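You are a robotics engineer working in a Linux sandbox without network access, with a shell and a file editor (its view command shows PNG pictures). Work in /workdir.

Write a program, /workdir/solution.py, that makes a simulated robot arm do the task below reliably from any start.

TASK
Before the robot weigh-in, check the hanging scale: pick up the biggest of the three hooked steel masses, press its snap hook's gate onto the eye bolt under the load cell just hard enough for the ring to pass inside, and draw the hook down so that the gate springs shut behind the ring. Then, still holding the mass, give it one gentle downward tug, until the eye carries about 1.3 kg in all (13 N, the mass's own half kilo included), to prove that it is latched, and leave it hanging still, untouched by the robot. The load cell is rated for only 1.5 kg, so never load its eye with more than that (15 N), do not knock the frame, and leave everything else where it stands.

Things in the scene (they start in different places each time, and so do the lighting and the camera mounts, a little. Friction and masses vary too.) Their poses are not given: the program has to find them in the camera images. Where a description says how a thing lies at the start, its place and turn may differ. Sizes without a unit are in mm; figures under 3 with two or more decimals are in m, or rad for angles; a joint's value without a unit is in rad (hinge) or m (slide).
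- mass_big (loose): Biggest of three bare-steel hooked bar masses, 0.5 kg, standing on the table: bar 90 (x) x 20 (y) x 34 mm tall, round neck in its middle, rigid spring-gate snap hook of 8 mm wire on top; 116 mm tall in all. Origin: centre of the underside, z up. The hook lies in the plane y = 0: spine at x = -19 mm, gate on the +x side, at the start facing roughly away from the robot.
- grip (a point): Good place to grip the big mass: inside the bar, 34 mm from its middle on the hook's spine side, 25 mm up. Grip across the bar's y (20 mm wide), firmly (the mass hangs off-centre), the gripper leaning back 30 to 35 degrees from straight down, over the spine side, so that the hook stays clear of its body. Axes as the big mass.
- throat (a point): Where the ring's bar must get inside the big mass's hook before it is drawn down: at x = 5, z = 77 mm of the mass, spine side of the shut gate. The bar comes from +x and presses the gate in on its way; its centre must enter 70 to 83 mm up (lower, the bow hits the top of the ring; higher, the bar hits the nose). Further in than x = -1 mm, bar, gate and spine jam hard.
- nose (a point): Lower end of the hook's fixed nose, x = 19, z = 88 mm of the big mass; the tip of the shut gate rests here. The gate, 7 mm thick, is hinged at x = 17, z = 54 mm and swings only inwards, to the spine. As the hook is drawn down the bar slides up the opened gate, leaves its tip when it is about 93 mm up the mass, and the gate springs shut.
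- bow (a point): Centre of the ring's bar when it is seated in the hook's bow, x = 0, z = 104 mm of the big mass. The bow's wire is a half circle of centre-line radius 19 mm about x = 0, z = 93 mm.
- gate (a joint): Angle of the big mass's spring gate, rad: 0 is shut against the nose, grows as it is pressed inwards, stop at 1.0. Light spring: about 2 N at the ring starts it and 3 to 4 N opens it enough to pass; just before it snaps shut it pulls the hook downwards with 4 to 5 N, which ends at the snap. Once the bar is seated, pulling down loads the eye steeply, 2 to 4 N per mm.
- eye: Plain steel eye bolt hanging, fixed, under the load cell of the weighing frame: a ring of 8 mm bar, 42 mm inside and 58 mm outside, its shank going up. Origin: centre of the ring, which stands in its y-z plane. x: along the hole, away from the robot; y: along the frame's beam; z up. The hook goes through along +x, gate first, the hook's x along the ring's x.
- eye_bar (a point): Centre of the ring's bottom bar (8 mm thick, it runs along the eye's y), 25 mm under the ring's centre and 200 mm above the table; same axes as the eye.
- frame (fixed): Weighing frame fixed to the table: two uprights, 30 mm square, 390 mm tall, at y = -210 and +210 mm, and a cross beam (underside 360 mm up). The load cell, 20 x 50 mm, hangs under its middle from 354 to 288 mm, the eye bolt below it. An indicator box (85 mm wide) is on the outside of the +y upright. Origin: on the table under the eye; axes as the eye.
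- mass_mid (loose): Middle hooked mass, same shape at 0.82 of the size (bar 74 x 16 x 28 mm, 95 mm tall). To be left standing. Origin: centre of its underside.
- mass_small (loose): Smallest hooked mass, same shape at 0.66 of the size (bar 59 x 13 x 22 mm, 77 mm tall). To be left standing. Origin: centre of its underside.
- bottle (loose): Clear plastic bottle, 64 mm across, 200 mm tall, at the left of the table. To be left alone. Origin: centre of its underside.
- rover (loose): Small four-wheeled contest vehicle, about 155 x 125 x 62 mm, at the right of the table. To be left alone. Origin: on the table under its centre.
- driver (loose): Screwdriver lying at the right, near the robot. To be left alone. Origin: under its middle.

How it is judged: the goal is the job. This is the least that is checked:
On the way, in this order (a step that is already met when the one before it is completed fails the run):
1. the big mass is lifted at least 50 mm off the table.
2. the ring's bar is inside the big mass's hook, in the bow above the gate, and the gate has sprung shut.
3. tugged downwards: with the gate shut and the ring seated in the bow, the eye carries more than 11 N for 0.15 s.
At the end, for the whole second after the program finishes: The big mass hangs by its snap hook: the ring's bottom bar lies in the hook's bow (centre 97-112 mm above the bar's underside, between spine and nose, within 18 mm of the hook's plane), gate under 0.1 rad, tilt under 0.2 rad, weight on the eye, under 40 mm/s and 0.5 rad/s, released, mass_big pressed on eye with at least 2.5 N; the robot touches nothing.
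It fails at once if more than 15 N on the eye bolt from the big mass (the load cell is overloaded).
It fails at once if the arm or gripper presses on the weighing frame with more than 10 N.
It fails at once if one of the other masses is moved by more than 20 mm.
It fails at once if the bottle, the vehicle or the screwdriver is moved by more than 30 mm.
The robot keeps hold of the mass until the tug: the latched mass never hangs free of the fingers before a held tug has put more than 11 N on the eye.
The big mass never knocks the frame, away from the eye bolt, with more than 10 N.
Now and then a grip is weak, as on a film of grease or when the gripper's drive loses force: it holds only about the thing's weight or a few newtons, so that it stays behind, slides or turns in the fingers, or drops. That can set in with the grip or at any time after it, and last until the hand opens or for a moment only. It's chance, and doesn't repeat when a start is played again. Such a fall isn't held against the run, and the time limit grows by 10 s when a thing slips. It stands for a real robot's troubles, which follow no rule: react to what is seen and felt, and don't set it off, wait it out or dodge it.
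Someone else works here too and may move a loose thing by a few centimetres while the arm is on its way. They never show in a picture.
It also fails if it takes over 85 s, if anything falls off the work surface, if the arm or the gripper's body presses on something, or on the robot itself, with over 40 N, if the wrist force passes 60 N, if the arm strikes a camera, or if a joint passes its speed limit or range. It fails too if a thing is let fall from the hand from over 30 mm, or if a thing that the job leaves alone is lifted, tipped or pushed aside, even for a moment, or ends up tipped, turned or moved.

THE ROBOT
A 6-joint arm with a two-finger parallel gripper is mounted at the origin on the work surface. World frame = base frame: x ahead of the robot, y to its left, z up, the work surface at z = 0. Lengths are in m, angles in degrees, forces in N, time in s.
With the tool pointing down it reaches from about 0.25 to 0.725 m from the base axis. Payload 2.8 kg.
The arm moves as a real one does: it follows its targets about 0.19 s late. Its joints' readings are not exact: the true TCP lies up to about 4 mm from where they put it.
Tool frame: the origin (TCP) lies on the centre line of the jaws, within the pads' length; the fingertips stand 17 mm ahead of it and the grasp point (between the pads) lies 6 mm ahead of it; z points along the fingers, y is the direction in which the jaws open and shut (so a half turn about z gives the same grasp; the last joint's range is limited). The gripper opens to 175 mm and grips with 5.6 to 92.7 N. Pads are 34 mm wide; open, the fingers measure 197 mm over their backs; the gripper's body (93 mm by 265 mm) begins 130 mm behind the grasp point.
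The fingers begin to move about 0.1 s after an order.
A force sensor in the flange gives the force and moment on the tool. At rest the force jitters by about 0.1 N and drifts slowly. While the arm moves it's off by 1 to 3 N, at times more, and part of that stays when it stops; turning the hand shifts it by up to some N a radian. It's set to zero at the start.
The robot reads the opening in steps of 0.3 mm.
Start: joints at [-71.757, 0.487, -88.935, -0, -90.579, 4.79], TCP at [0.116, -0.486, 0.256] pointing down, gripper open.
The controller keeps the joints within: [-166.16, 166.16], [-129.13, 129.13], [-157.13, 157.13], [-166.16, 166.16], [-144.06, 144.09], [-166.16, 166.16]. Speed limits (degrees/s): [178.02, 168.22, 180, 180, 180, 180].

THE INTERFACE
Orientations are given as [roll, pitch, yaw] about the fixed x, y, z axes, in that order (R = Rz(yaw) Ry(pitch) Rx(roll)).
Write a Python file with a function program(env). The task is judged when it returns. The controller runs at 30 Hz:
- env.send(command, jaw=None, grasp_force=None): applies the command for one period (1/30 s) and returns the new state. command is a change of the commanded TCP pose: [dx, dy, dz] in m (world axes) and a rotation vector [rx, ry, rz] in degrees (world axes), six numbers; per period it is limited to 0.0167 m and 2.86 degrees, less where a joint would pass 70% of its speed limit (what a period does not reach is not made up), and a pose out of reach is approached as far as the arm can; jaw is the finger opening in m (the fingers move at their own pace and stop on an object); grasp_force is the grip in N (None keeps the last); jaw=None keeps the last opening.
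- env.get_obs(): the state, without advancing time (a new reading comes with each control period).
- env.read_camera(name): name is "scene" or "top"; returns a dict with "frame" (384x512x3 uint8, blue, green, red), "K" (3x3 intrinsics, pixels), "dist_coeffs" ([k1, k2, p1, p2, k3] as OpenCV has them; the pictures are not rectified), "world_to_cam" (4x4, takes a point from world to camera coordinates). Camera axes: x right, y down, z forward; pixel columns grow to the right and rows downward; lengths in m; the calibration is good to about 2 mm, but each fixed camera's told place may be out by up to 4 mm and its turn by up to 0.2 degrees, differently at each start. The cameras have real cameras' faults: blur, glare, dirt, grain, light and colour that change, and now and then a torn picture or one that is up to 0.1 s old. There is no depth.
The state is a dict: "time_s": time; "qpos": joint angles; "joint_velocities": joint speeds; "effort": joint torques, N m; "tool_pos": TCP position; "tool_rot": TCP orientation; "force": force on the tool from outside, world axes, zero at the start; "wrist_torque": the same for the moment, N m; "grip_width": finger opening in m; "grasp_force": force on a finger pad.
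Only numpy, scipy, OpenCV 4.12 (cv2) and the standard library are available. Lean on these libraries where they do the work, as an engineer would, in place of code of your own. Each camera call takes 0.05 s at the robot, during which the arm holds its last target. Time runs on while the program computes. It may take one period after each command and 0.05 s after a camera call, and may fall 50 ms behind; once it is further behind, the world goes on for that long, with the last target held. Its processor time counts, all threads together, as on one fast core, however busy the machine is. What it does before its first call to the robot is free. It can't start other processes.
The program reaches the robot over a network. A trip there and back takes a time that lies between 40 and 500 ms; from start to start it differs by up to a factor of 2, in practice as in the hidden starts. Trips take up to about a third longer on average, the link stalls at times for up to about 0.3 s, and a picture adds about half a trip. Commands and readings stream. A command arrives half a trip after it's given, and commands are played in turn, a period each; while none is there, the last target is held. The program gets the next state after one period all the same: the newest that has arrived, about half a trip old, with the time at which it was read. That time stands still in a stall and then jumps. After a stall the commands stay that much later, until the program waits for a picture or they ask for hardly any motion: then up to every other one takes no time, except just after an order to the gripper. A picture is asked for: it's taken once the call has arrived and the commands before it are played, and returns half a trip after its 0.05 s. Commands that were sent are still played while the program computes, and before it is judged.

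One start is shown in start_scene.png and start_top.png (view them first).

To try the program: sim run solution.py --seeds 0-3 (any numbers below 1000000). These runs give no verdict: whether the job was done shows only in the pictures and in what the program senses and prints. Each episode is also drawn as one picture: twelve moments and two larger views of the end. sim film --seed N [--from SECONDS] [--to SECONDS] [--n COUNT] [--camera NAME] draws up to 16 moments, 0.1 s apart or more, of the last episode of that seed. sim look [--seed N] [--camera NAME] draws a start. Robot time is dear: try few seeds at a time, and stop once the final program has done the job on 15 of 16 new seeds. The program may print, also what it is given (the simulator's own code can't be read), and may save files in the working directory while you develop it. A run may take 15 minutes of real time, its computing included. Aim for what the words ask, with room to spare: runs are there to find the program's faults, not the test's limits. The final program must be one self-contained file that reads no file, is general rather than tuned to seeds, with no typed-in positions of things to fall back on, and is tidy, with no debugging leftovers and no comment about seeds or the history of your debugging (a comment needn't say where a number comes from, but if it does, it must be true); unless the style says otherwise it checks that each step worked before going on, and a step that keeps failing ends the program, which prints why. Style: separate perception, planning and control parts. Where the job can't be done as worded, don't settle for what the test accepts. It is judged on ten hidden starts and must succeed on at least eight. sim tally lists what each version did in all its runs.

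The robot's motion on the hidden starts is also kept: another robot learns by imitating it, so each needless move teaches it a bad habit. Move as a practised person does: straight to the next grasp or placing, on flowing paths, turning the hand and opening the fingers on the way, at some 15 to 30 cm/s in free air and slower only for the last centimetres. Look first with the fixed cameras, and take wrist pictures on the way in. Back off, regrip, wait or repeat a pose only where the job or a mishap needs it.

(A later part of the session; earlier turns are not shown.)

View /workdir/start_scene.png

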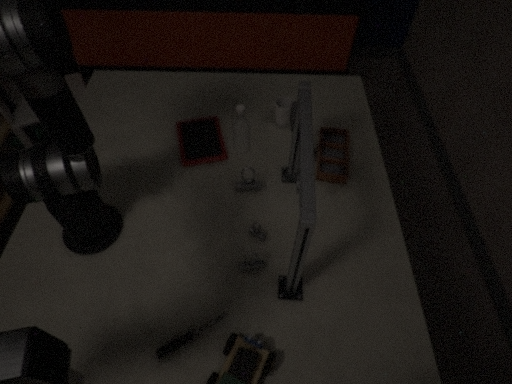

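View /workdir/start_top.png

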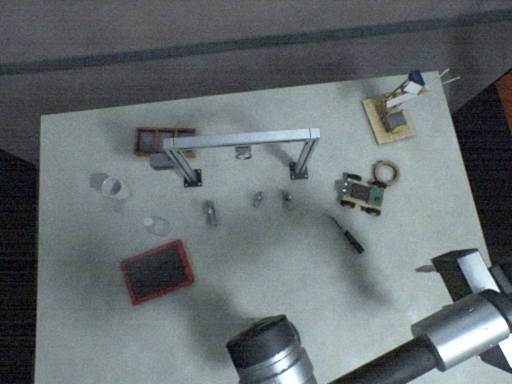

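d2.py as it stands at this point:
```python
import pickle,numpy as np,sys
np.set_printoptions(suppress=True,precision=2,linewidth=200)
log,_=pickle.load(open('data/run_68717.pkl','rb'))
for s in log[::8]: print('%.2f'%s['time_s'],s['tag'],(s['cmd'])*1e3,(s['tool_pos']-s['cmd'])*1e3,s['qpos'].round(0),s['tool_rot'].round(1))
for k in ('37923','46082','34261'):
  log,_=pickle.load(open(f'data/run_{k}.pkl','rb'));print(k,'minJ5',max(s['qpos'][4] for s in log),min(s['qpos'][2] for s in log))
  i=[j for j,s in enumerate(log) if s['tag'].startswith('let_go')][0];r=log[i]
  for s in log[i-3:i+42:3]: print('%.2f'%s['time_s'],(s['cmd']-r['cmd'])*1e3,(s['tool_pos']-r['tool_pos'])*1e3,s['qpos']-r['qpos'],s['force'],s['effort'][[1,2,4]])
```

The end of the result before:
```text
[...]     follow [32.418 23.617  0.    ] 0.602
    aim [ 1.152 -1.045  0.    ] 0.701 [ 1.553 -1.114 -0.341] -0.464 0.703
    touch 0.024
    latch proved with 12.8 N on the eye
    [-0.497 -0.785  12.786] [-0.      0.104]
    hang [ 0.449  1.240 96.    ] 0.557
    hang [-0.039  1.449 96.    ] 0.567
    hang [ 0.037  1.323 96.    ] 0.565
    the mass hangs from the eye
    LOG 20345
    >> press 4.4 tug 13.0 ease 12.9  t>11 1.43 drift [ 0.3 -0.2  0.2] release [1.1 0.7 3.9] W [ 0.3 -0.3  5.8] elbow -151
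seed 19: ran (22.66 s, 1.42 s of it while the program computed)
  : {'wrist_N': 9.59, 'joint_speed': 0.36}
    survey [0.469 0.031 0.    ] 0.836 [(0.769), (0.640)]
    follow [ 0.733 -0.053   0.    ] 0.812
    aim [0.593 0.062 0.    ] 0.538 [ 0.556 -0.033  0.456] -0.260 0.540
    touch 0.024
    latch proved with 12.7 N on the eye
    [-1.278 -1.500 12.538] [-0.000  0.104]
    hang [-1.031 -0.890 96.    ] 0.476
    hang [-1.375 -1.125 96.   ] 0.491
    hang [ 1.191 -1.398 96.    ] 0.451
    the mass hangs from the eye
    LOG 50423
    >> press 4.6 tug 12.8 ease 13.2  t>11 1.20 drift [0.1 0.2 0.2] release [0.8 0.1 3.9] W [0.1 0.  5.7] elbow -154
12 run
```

```bash
cd /workdir; python3 plot.py 06590,20345 3.5 12; cat > d2.py <<'E'
import pickle,numpy as np,sys
np.set_printoptions(suppress=True,precision=2,linewidth=200)
log,_=pickle.load(open('data/run_51021.pkl','rb'))
for s in log[50:170:6]: print('%.2f'%s['time_s'],s['tag'],(s['cmd'])*1e3,(s['tool_pos']-s['cmd'])*1e3,s['qpos'].round(0),s['tool_rot'].round(1))
log,_=pickle.load(open('data/run_06590.pkl','rb'))
for s in log:
  if 7<s['time_s']<9:print('%.2f'%s['time_s'],s['tag'],s['tool_pos']*1e3,s['grip_width'],s['grasp_force'],s['force'],s['wrist_torque'])
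E
python3 d2.py; sim film --seed 10 --from 7.2 --to 10 --n 12
```

View /workdir/pics/p.png

View /workdir/pics/l.png

```text
3.63 pick_up/move [ 322.81 -163.88  229.85] [-19.82 -72.97  11.37] [ -30.  -38. -122.   -1.  -80.   21.] [-175.6  -15.   -51.9]
3.84 pick_up/move [ 336.16 -106.96  218.88] [-16.7  -70.99  14.12] [ -17.  -46. -128.   -5.  -80.   29.] [-175.6  -18.   -47.2]
4.04 pick_up/move [348.17 -50.62 204.07] [-15.16 -70.68  18.34] [  -2.  -52. -134.  -10.  -79.   40.] [-175.8  -20.8  -42.5]
4.24 pick_up/move [359.67   3.82 183.16] [-14.36 -68.84  25.14] [  14.  -55. -138.  -16.  -79.   51.] [-176.2  -23.7  -37.7]
4.43 pick_up/move [371.93  51.41 151.47] [-14.99 -63.63  39.35] [  28.  -55. -141.  -22.  -78.   62.] [-176.7  -26.4  -33. ]
4.64 pick_up/move [383.47  73.16 113.69] [-13.62 -33.38  48.03] [  40.  -51. -145.  -27.  -74.   72.] [-177.6  -29.3  -27.7]
4.83 pick_up/move [388.3   74.11  96.52] [-8.37 -6.13 29.95] [  45.  -47. -148.  -31.  -68.   77.] [-178.8  -31.4  -23.4]
5.04 pick_up/settle [388.72  73.98  95.03] [-2.84  0.06  7.24] [  46.  -45. -150.  -33.  -64.   79.] [-179.6  -32.6  -21. ]
5.24 pick_up/settle [388.72  73.98  95.03] [-0.29  0.74  2.39] [  46.  -44. -151.  -34.  -63.   79.] [-179.8  -33.   -20.5]
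5.93 grasp/move [384.35  67.13  94.98] [4.38 6.53 0.61] [  46.  -44. -151.  -34.  -63.   79.] [180.  -33.1 -20.3]
6.13 grasp/move [378.67  48.59  87.19] [ 7.57 19.86  7.69] [  46.  -45. -152.  -34.  -63.   79.] [179.8 -33.2 -20. ]
6.33 grasp/move [389.05  40.89  68.13] [-8.04 12.6  23.04] [  44.  -49. -154.  -33.  -64.   76.] [180.  -33.2 -20.3]
6.53 grasp/move [401.14  35.82  49.06] [-14.39   7.92  26.05] [  41.  -49. -156.  -33.  -60.   75.] [-179.7  -33.1  -20.8]
6.73 grasp/move [411.95  31.71  32.34] [-13.76   5.13  23.01] [  38.  -44. -156.  -35.  -54.   76.] [-179.9  -33.1  -20.8]
6.93 grasp/slide_jaws [413.45  31.15  30.03] [-6.1  -0.24  6.48] [  35.  -39. -156.  -36.  -49.   76.] [179.8 -32.9 -20.7]
7.12 grasp/slide_jaws [413.45  31.15  30.03] [-2.61 -1.38  0.52] [  34.  -38. -156.  -37.  -48.   77.] [179.8 -32.9 -20.6]
7.33 grasp/slide_jaws [413.45  31.15  30.03] [-0.27 -0.14  0.85] [  34.  -37. -156.  -37.  -47.   77.] [-180.   -33.1  -20.6]
7.53 grasp/slide_jaws [413.45  31.15  30.03] [ 0.02 -0.11  0.75] [  34.  -37. -156.  -37.  -47.   77.] [-180.   -33.1  -20.6]
7.73 grasp/hold [413.45  31.15  30.03] [ 0.13 -0.09  0.68] [  34.  -37. -156.  -37.  -47.   77.] [-180.   -33.1  -20.6]
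7.93 carry/move [413.45  31.15  30.57] [ 0.15 -0.13  0.13] [  34.  -37. -156.  -37.  -47.   77.] [-180.   -33.1  -20.6]
7.03 grasp/slide_jaws [403.09 115.87  29.68] 0.055968 0.0 [ 1.86 -1.64 -1.36] [-0.21  0.97  0.1 ]
7.06 grasp/slide_jaws [403.88 116.08  28.96] 0.055968 0.0 [ 2.49 -2.33 -1.06] [-0.21  0.97  0.1 ]
7.09 grasp/slide_jaws [404.72 116.39  28.82] 0.055332 0.0 [ 1.49 -1.84 -0.98] [-0.19  0.96  0.11]
7.12 grasp/slide_jaws [405.57 116.78  29.07] 0.054377999999999996 0.0 [ 2.12 -2.17 -0.53] [-0.18  0.94  0.1 ]
7.15 grasp/slide_jaws [406.18 117.08  29.4 ] 0.053424 0.0 [ 2.6  -1.84 -1.17] [-0.18  0.93  0.12]
7.17 grasp/slide_jaws [406.73 117.36  29.78] 0.052152 0.0 [ 1.91 -2.07 -0.73] [-0.18  0.9   0.09]
7.22 grasp/slide_jaws [407.47 117.76  30.38] 0.049608 0.0 [ 2.03 -2.16 -0.92] [-0.17  0.92  0.11]
7.26 grasp/slide_jaws [407.99 118.05  30.84] 0.046745999999999996 0.0 [ 2.07 -2.44 -0.21] [-0.18  0.92  0.12]
7.28 grasp/slide_jaws [408.14 118.14  30.98] 0.045473999999999994 0.0 [ 1.85 -2.32 -0.02] [-0.18  0.92  0.1 ]
7.33 grasp/slide_jaws [408.45 118.31  31.23] 0.041976 0.0 [ 2.15 -1.95  0.17] [-0.19  0.93  0.1 ]
7.34 grasp/slide_jaws [408.51 118.34  31.27] 0.040704 0.0 [ 1.82 -2.01  0.03] [-0.19  0.92  0.1 ]
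7.38 grasp/slide_jaws [408.6  118.39  31.31] 0.037523999999999995 0.0 [ 1.83 -1.82  0.21] [-0.19  0.94  0.09]
7.42 grasp/slide_jaws [408.64 118.4   31.29] 0.035297999999999996 0.0 [ 1.84 -2.05 -0.02] [-0.18  0.95  0.1 ]
7.45 grasp/slide_jaws [408.65 118.41  31.25] 0.032754 0.0 [ 1.57 -2.02  0.19] [-0.17  0.95  0.09]
7.48 grasp/slide_jaws [408.64 118.4   31.2 ] 0.030528 0.0 [ 1.46 -1.67  0.01] [-0.2   0.93  0.09]
7.52 grasp/slide_jaws [408.64 118.4   31.16] 0.027984 0.0 [ 1.56 -2.02  0.55] [-0.19  0.95  0.11]
7.55 grasp/slide_jaws [408.63 118.39  31.11] 0.025439999999999997 0.0 [ 1.74 -2.12  0.07] [-0.19  0.94  0.12]
7.59 grasp/hold [408.64 118.4   31.08] 0.022577999999999997 0.08360249921679497 [ 1.19 -1.07  0.04] [-0.11  0.98  0.16]
7.62 grasp/hold [408.68 118.41  31.08] 0.020352 14.428859800100327 [ 1.11  0.23 -0.47] [0.27 1.02 0.41]
7.66 grasp/hold [408.72 118.32  31.08] 0.019715999999999997 84.7623860836029 [ 0.75 -1.69  0.24] [-0.15  1.09  0.15]
7.68 grasp/hold [408.74 118.3   31.08] 0.019715999999999997 84.7624683380127 [ 0.91 -1.34  0.88] [-0.04  1.03  0.22]
7.72 grasp/hold [408.75 118.29  31.08] 0.019715999999999997 84.76313352584839 [ 0.9  -1.43  0.35] [-0.06  1.01  0.22]
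7.74 grasp/hold [408.76 118.29  31.08] 0.019715999999999997 84.76324081420898 [ 1.   -1.03  0.72] [-0.05  1.03  0.22]
7.79 grasp/hold [408.76 118.28  31.08] 0.019715999999999997 84.76430654525757 [ 0.7  -1.31  0.74] [-0.06  1.01  0.21]
7.82 grasp/hold [408.81 118.28  31.11] 0.019715999999999997 63.746323585510254 [ 3.25 -3.51  0.33] [-0.34  0.85 -0.03]
7.86 grasp/hold [408.81 118.28  31.09] 0.020034 21.833098232746124 [ 1.82 -1.82  0.32] [-0.05  0.88  0.12]
7.89 carry/move [408.81 118.27  31.09] 0.020034 17.888900935649872 [ 1.89 -1.48  0.34] [-0.01  0.86  0.15]
7.92 carry/move [408.81 118.27  31.09] 0.020034 17.17969447374344 [ 1.8  -1.67  1.15] [0.01 0.81 0.14]
7.95 carry/move [408.81 118.27  31.09] 0.020034 16.909162402153015 [ 1.68 -1.14  1.07] [-0.02  0.8   0.13]
7.99 carry/move [408.81 118.27  31.08] 0.020034 16.84249699115753 [ 1.7  -1.65  1.27] [-0.01  0.79  0.12]
8.03 carry/move [408.81 118.27  31.08] 0.020034 16.832383275032043 [ 1.49 -1.59  1.32] [-0.02  0.8   0.12]
8.06 carry/move [408.81 118.27  31.08] 0.020034 16.83018922805786 [ 1.26 -1.76  1.  ] [-0.03  0.79  0.11]
8.09 carry/move [408.81 118.27  31.09] 0.020034 16.828729212284088 [ 1.94 -1.38 -0.76] [-0.08  0.95  0.13]
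8.12 carry/move [408.82 118.27  31.1 ] 0.020034 16.82854324579239 [ 1.79 -1.41 -1.14] [-0.11  1.03  0.11]
8.16 carry/move [408.85 118.29  31.16] 0.020034 16.82902067899704 [ 0.76 -1.63 -1.66] [-0.19  1.24  0.15]
8.19 carry/move [408.94 118.27  31.38] 0.020034 16.830536127090454 [ 1.46 -0.38 -2.08] [0.07 1.12 0.25]
8.22 carry/move [408.82 117.87  31.81] 0.020034 16.828802525997162 [ 1.33 -0.61 -2.55] [-0.01  1.09  0.22]
8.26 carry/move [408.55 117.2   32.72] 0.020034 16.829462349414825 [ 1.67 -1.31 -2.29] [-0.1   1.12  0.17]
8.29 carry/move [408.28 116.62  34.3 ] 0.020034 16.827040314674377 [ 1.52 -1.66 -2.66] [-0.13  1.12  0.13]
8.32 carry/move [408.16 116.35  36.04] 0.020034 16.828545033931732 [ 2.05 -1.84 -2.27] [-0.15  1.16  0.13]
8.35 carry/move [408.12 116.2   39.13] 0.020034 16.82731658220291 [ 1.4 -2.4 -2.5] [-0.14  1.13  0.15]
8.39 carry/move [408.3  116.29  44.15] 0.019715999999999997 16.81958645582199 [ 1.06 -1.07 -2.93] [-0.16  1.1   0.14]
8.42 carry/move [408.46 116.4   47.68] 0.019715999999999997 16.78236275911331 [ 0.86 -1.63 -2.67] [-0.18  1.1   0.11]
8.45 carry/move [408.69 116.55  52.9 ] 0.018761999999999997 16.303765906997114 [ 1.97 -2.37 -3.13] [-0.19  1.06  0.1 ]
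8.49 carry/move [409.05 116.78  60.21] 0.008903999999999999 0.0 [ 2.52 -2.45 -1.35] [-0.15  0.98  0.1 ]
8.52 recover/hold [409.17 116.9   64.85] 0.007313999999999999 16.833501756191254 [ 2.38 -2.33 -3.18] [-0.19  1.3   0.09]
8.55 recover/hold [409.24 117.01  71.24] 0.007313999999999999 16.864652931690216 [ 1.6  -1.89 -2.86] [-0.11  1.21  0.16]
8.58 recover/hold [409.38 117.14  77.93] 0.007313999999999999 16.823902130126953 [ 0.71 -2.05 -1.67] [-0.06  1.23  0.17]
8.62 recover/hold [409.59 117.27  86.57] 0.007313999999999999 16.781729087233543 [ 0.84 -1.69 -0.21] [-0.1   1.21  0.14]
8.66 recover/hold [409.91 117.47  93.35] 0.007313999999999999 16.83436095714569 [ 1.   -2.54  0.68] [-0.2   1.1   0.08]
8.69 recover/hold [410.36 117.73  99.37] 0.007313999999999999 16.810858184471726 [ 1.46 -1.72  0.73] [-0.18  1.01  0.07]
8.72 recover/hold [410.64 117.93 103.1 ] 0.007313999999999999 16.814908184314845 [ 1.95 -1.26 -0.15] [-0.14  0.94  0.11]
8.76 recover/hold [410.77 118.08 107.59] 0.007313999999999999 16.81301114942471 [ 1.93 -1.67 -0.72] [-0.07  0.98  0.13]
8.78 recover/hold [410.68 118.06 108.8 ] 0.007313999999999999 16.809476081543835 [ 2.12 -1.68 -0.98] [-0.08  1.    0.13]
8.82 recover/hold [410.23 117.84 110.73] 0.007313999999999999 16.822677634287402 [ 2.08 -1.65 -1.5 ] [-0.03  1.02  0.16]
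8.85 open_and_back_off/slide_jaws [409.77 117.59 111.49] 0.007313999999999999 16.824706427869387 [ 1.38 -1.46 -1.48] [-0.06  1.    0.14]
8.89 open_and_back_off/slide_jaws [409.27 117.3  111.97] 0.006996 16.83372327417601 [ 0.71 -1.52 -0.59] [-0.04  1.05  0.14]
8.93 open_and_back_off/slide_jaws [408.97 117.13 112.21] 0.006996 16.83877738922547 [ 0.75 -1.47 -0.29] [-0.02  1.06  0.15]
8.95 open_and_back_off/slide_jaws [408.79 117.04 112.35] 0.006996 16.829559104517102 [ 0.43 -1.82  0.12] [-0.01  1.09  0.16]
8.98 open_and_back_off/slide_jaws [408.65 116.98 112.56] 0.006996 9.80574928689748 [ 0.62 -1.68  0.84] [-0.02  1.07  0.16]
picture: /workdir/pics/part_0_10.png
```

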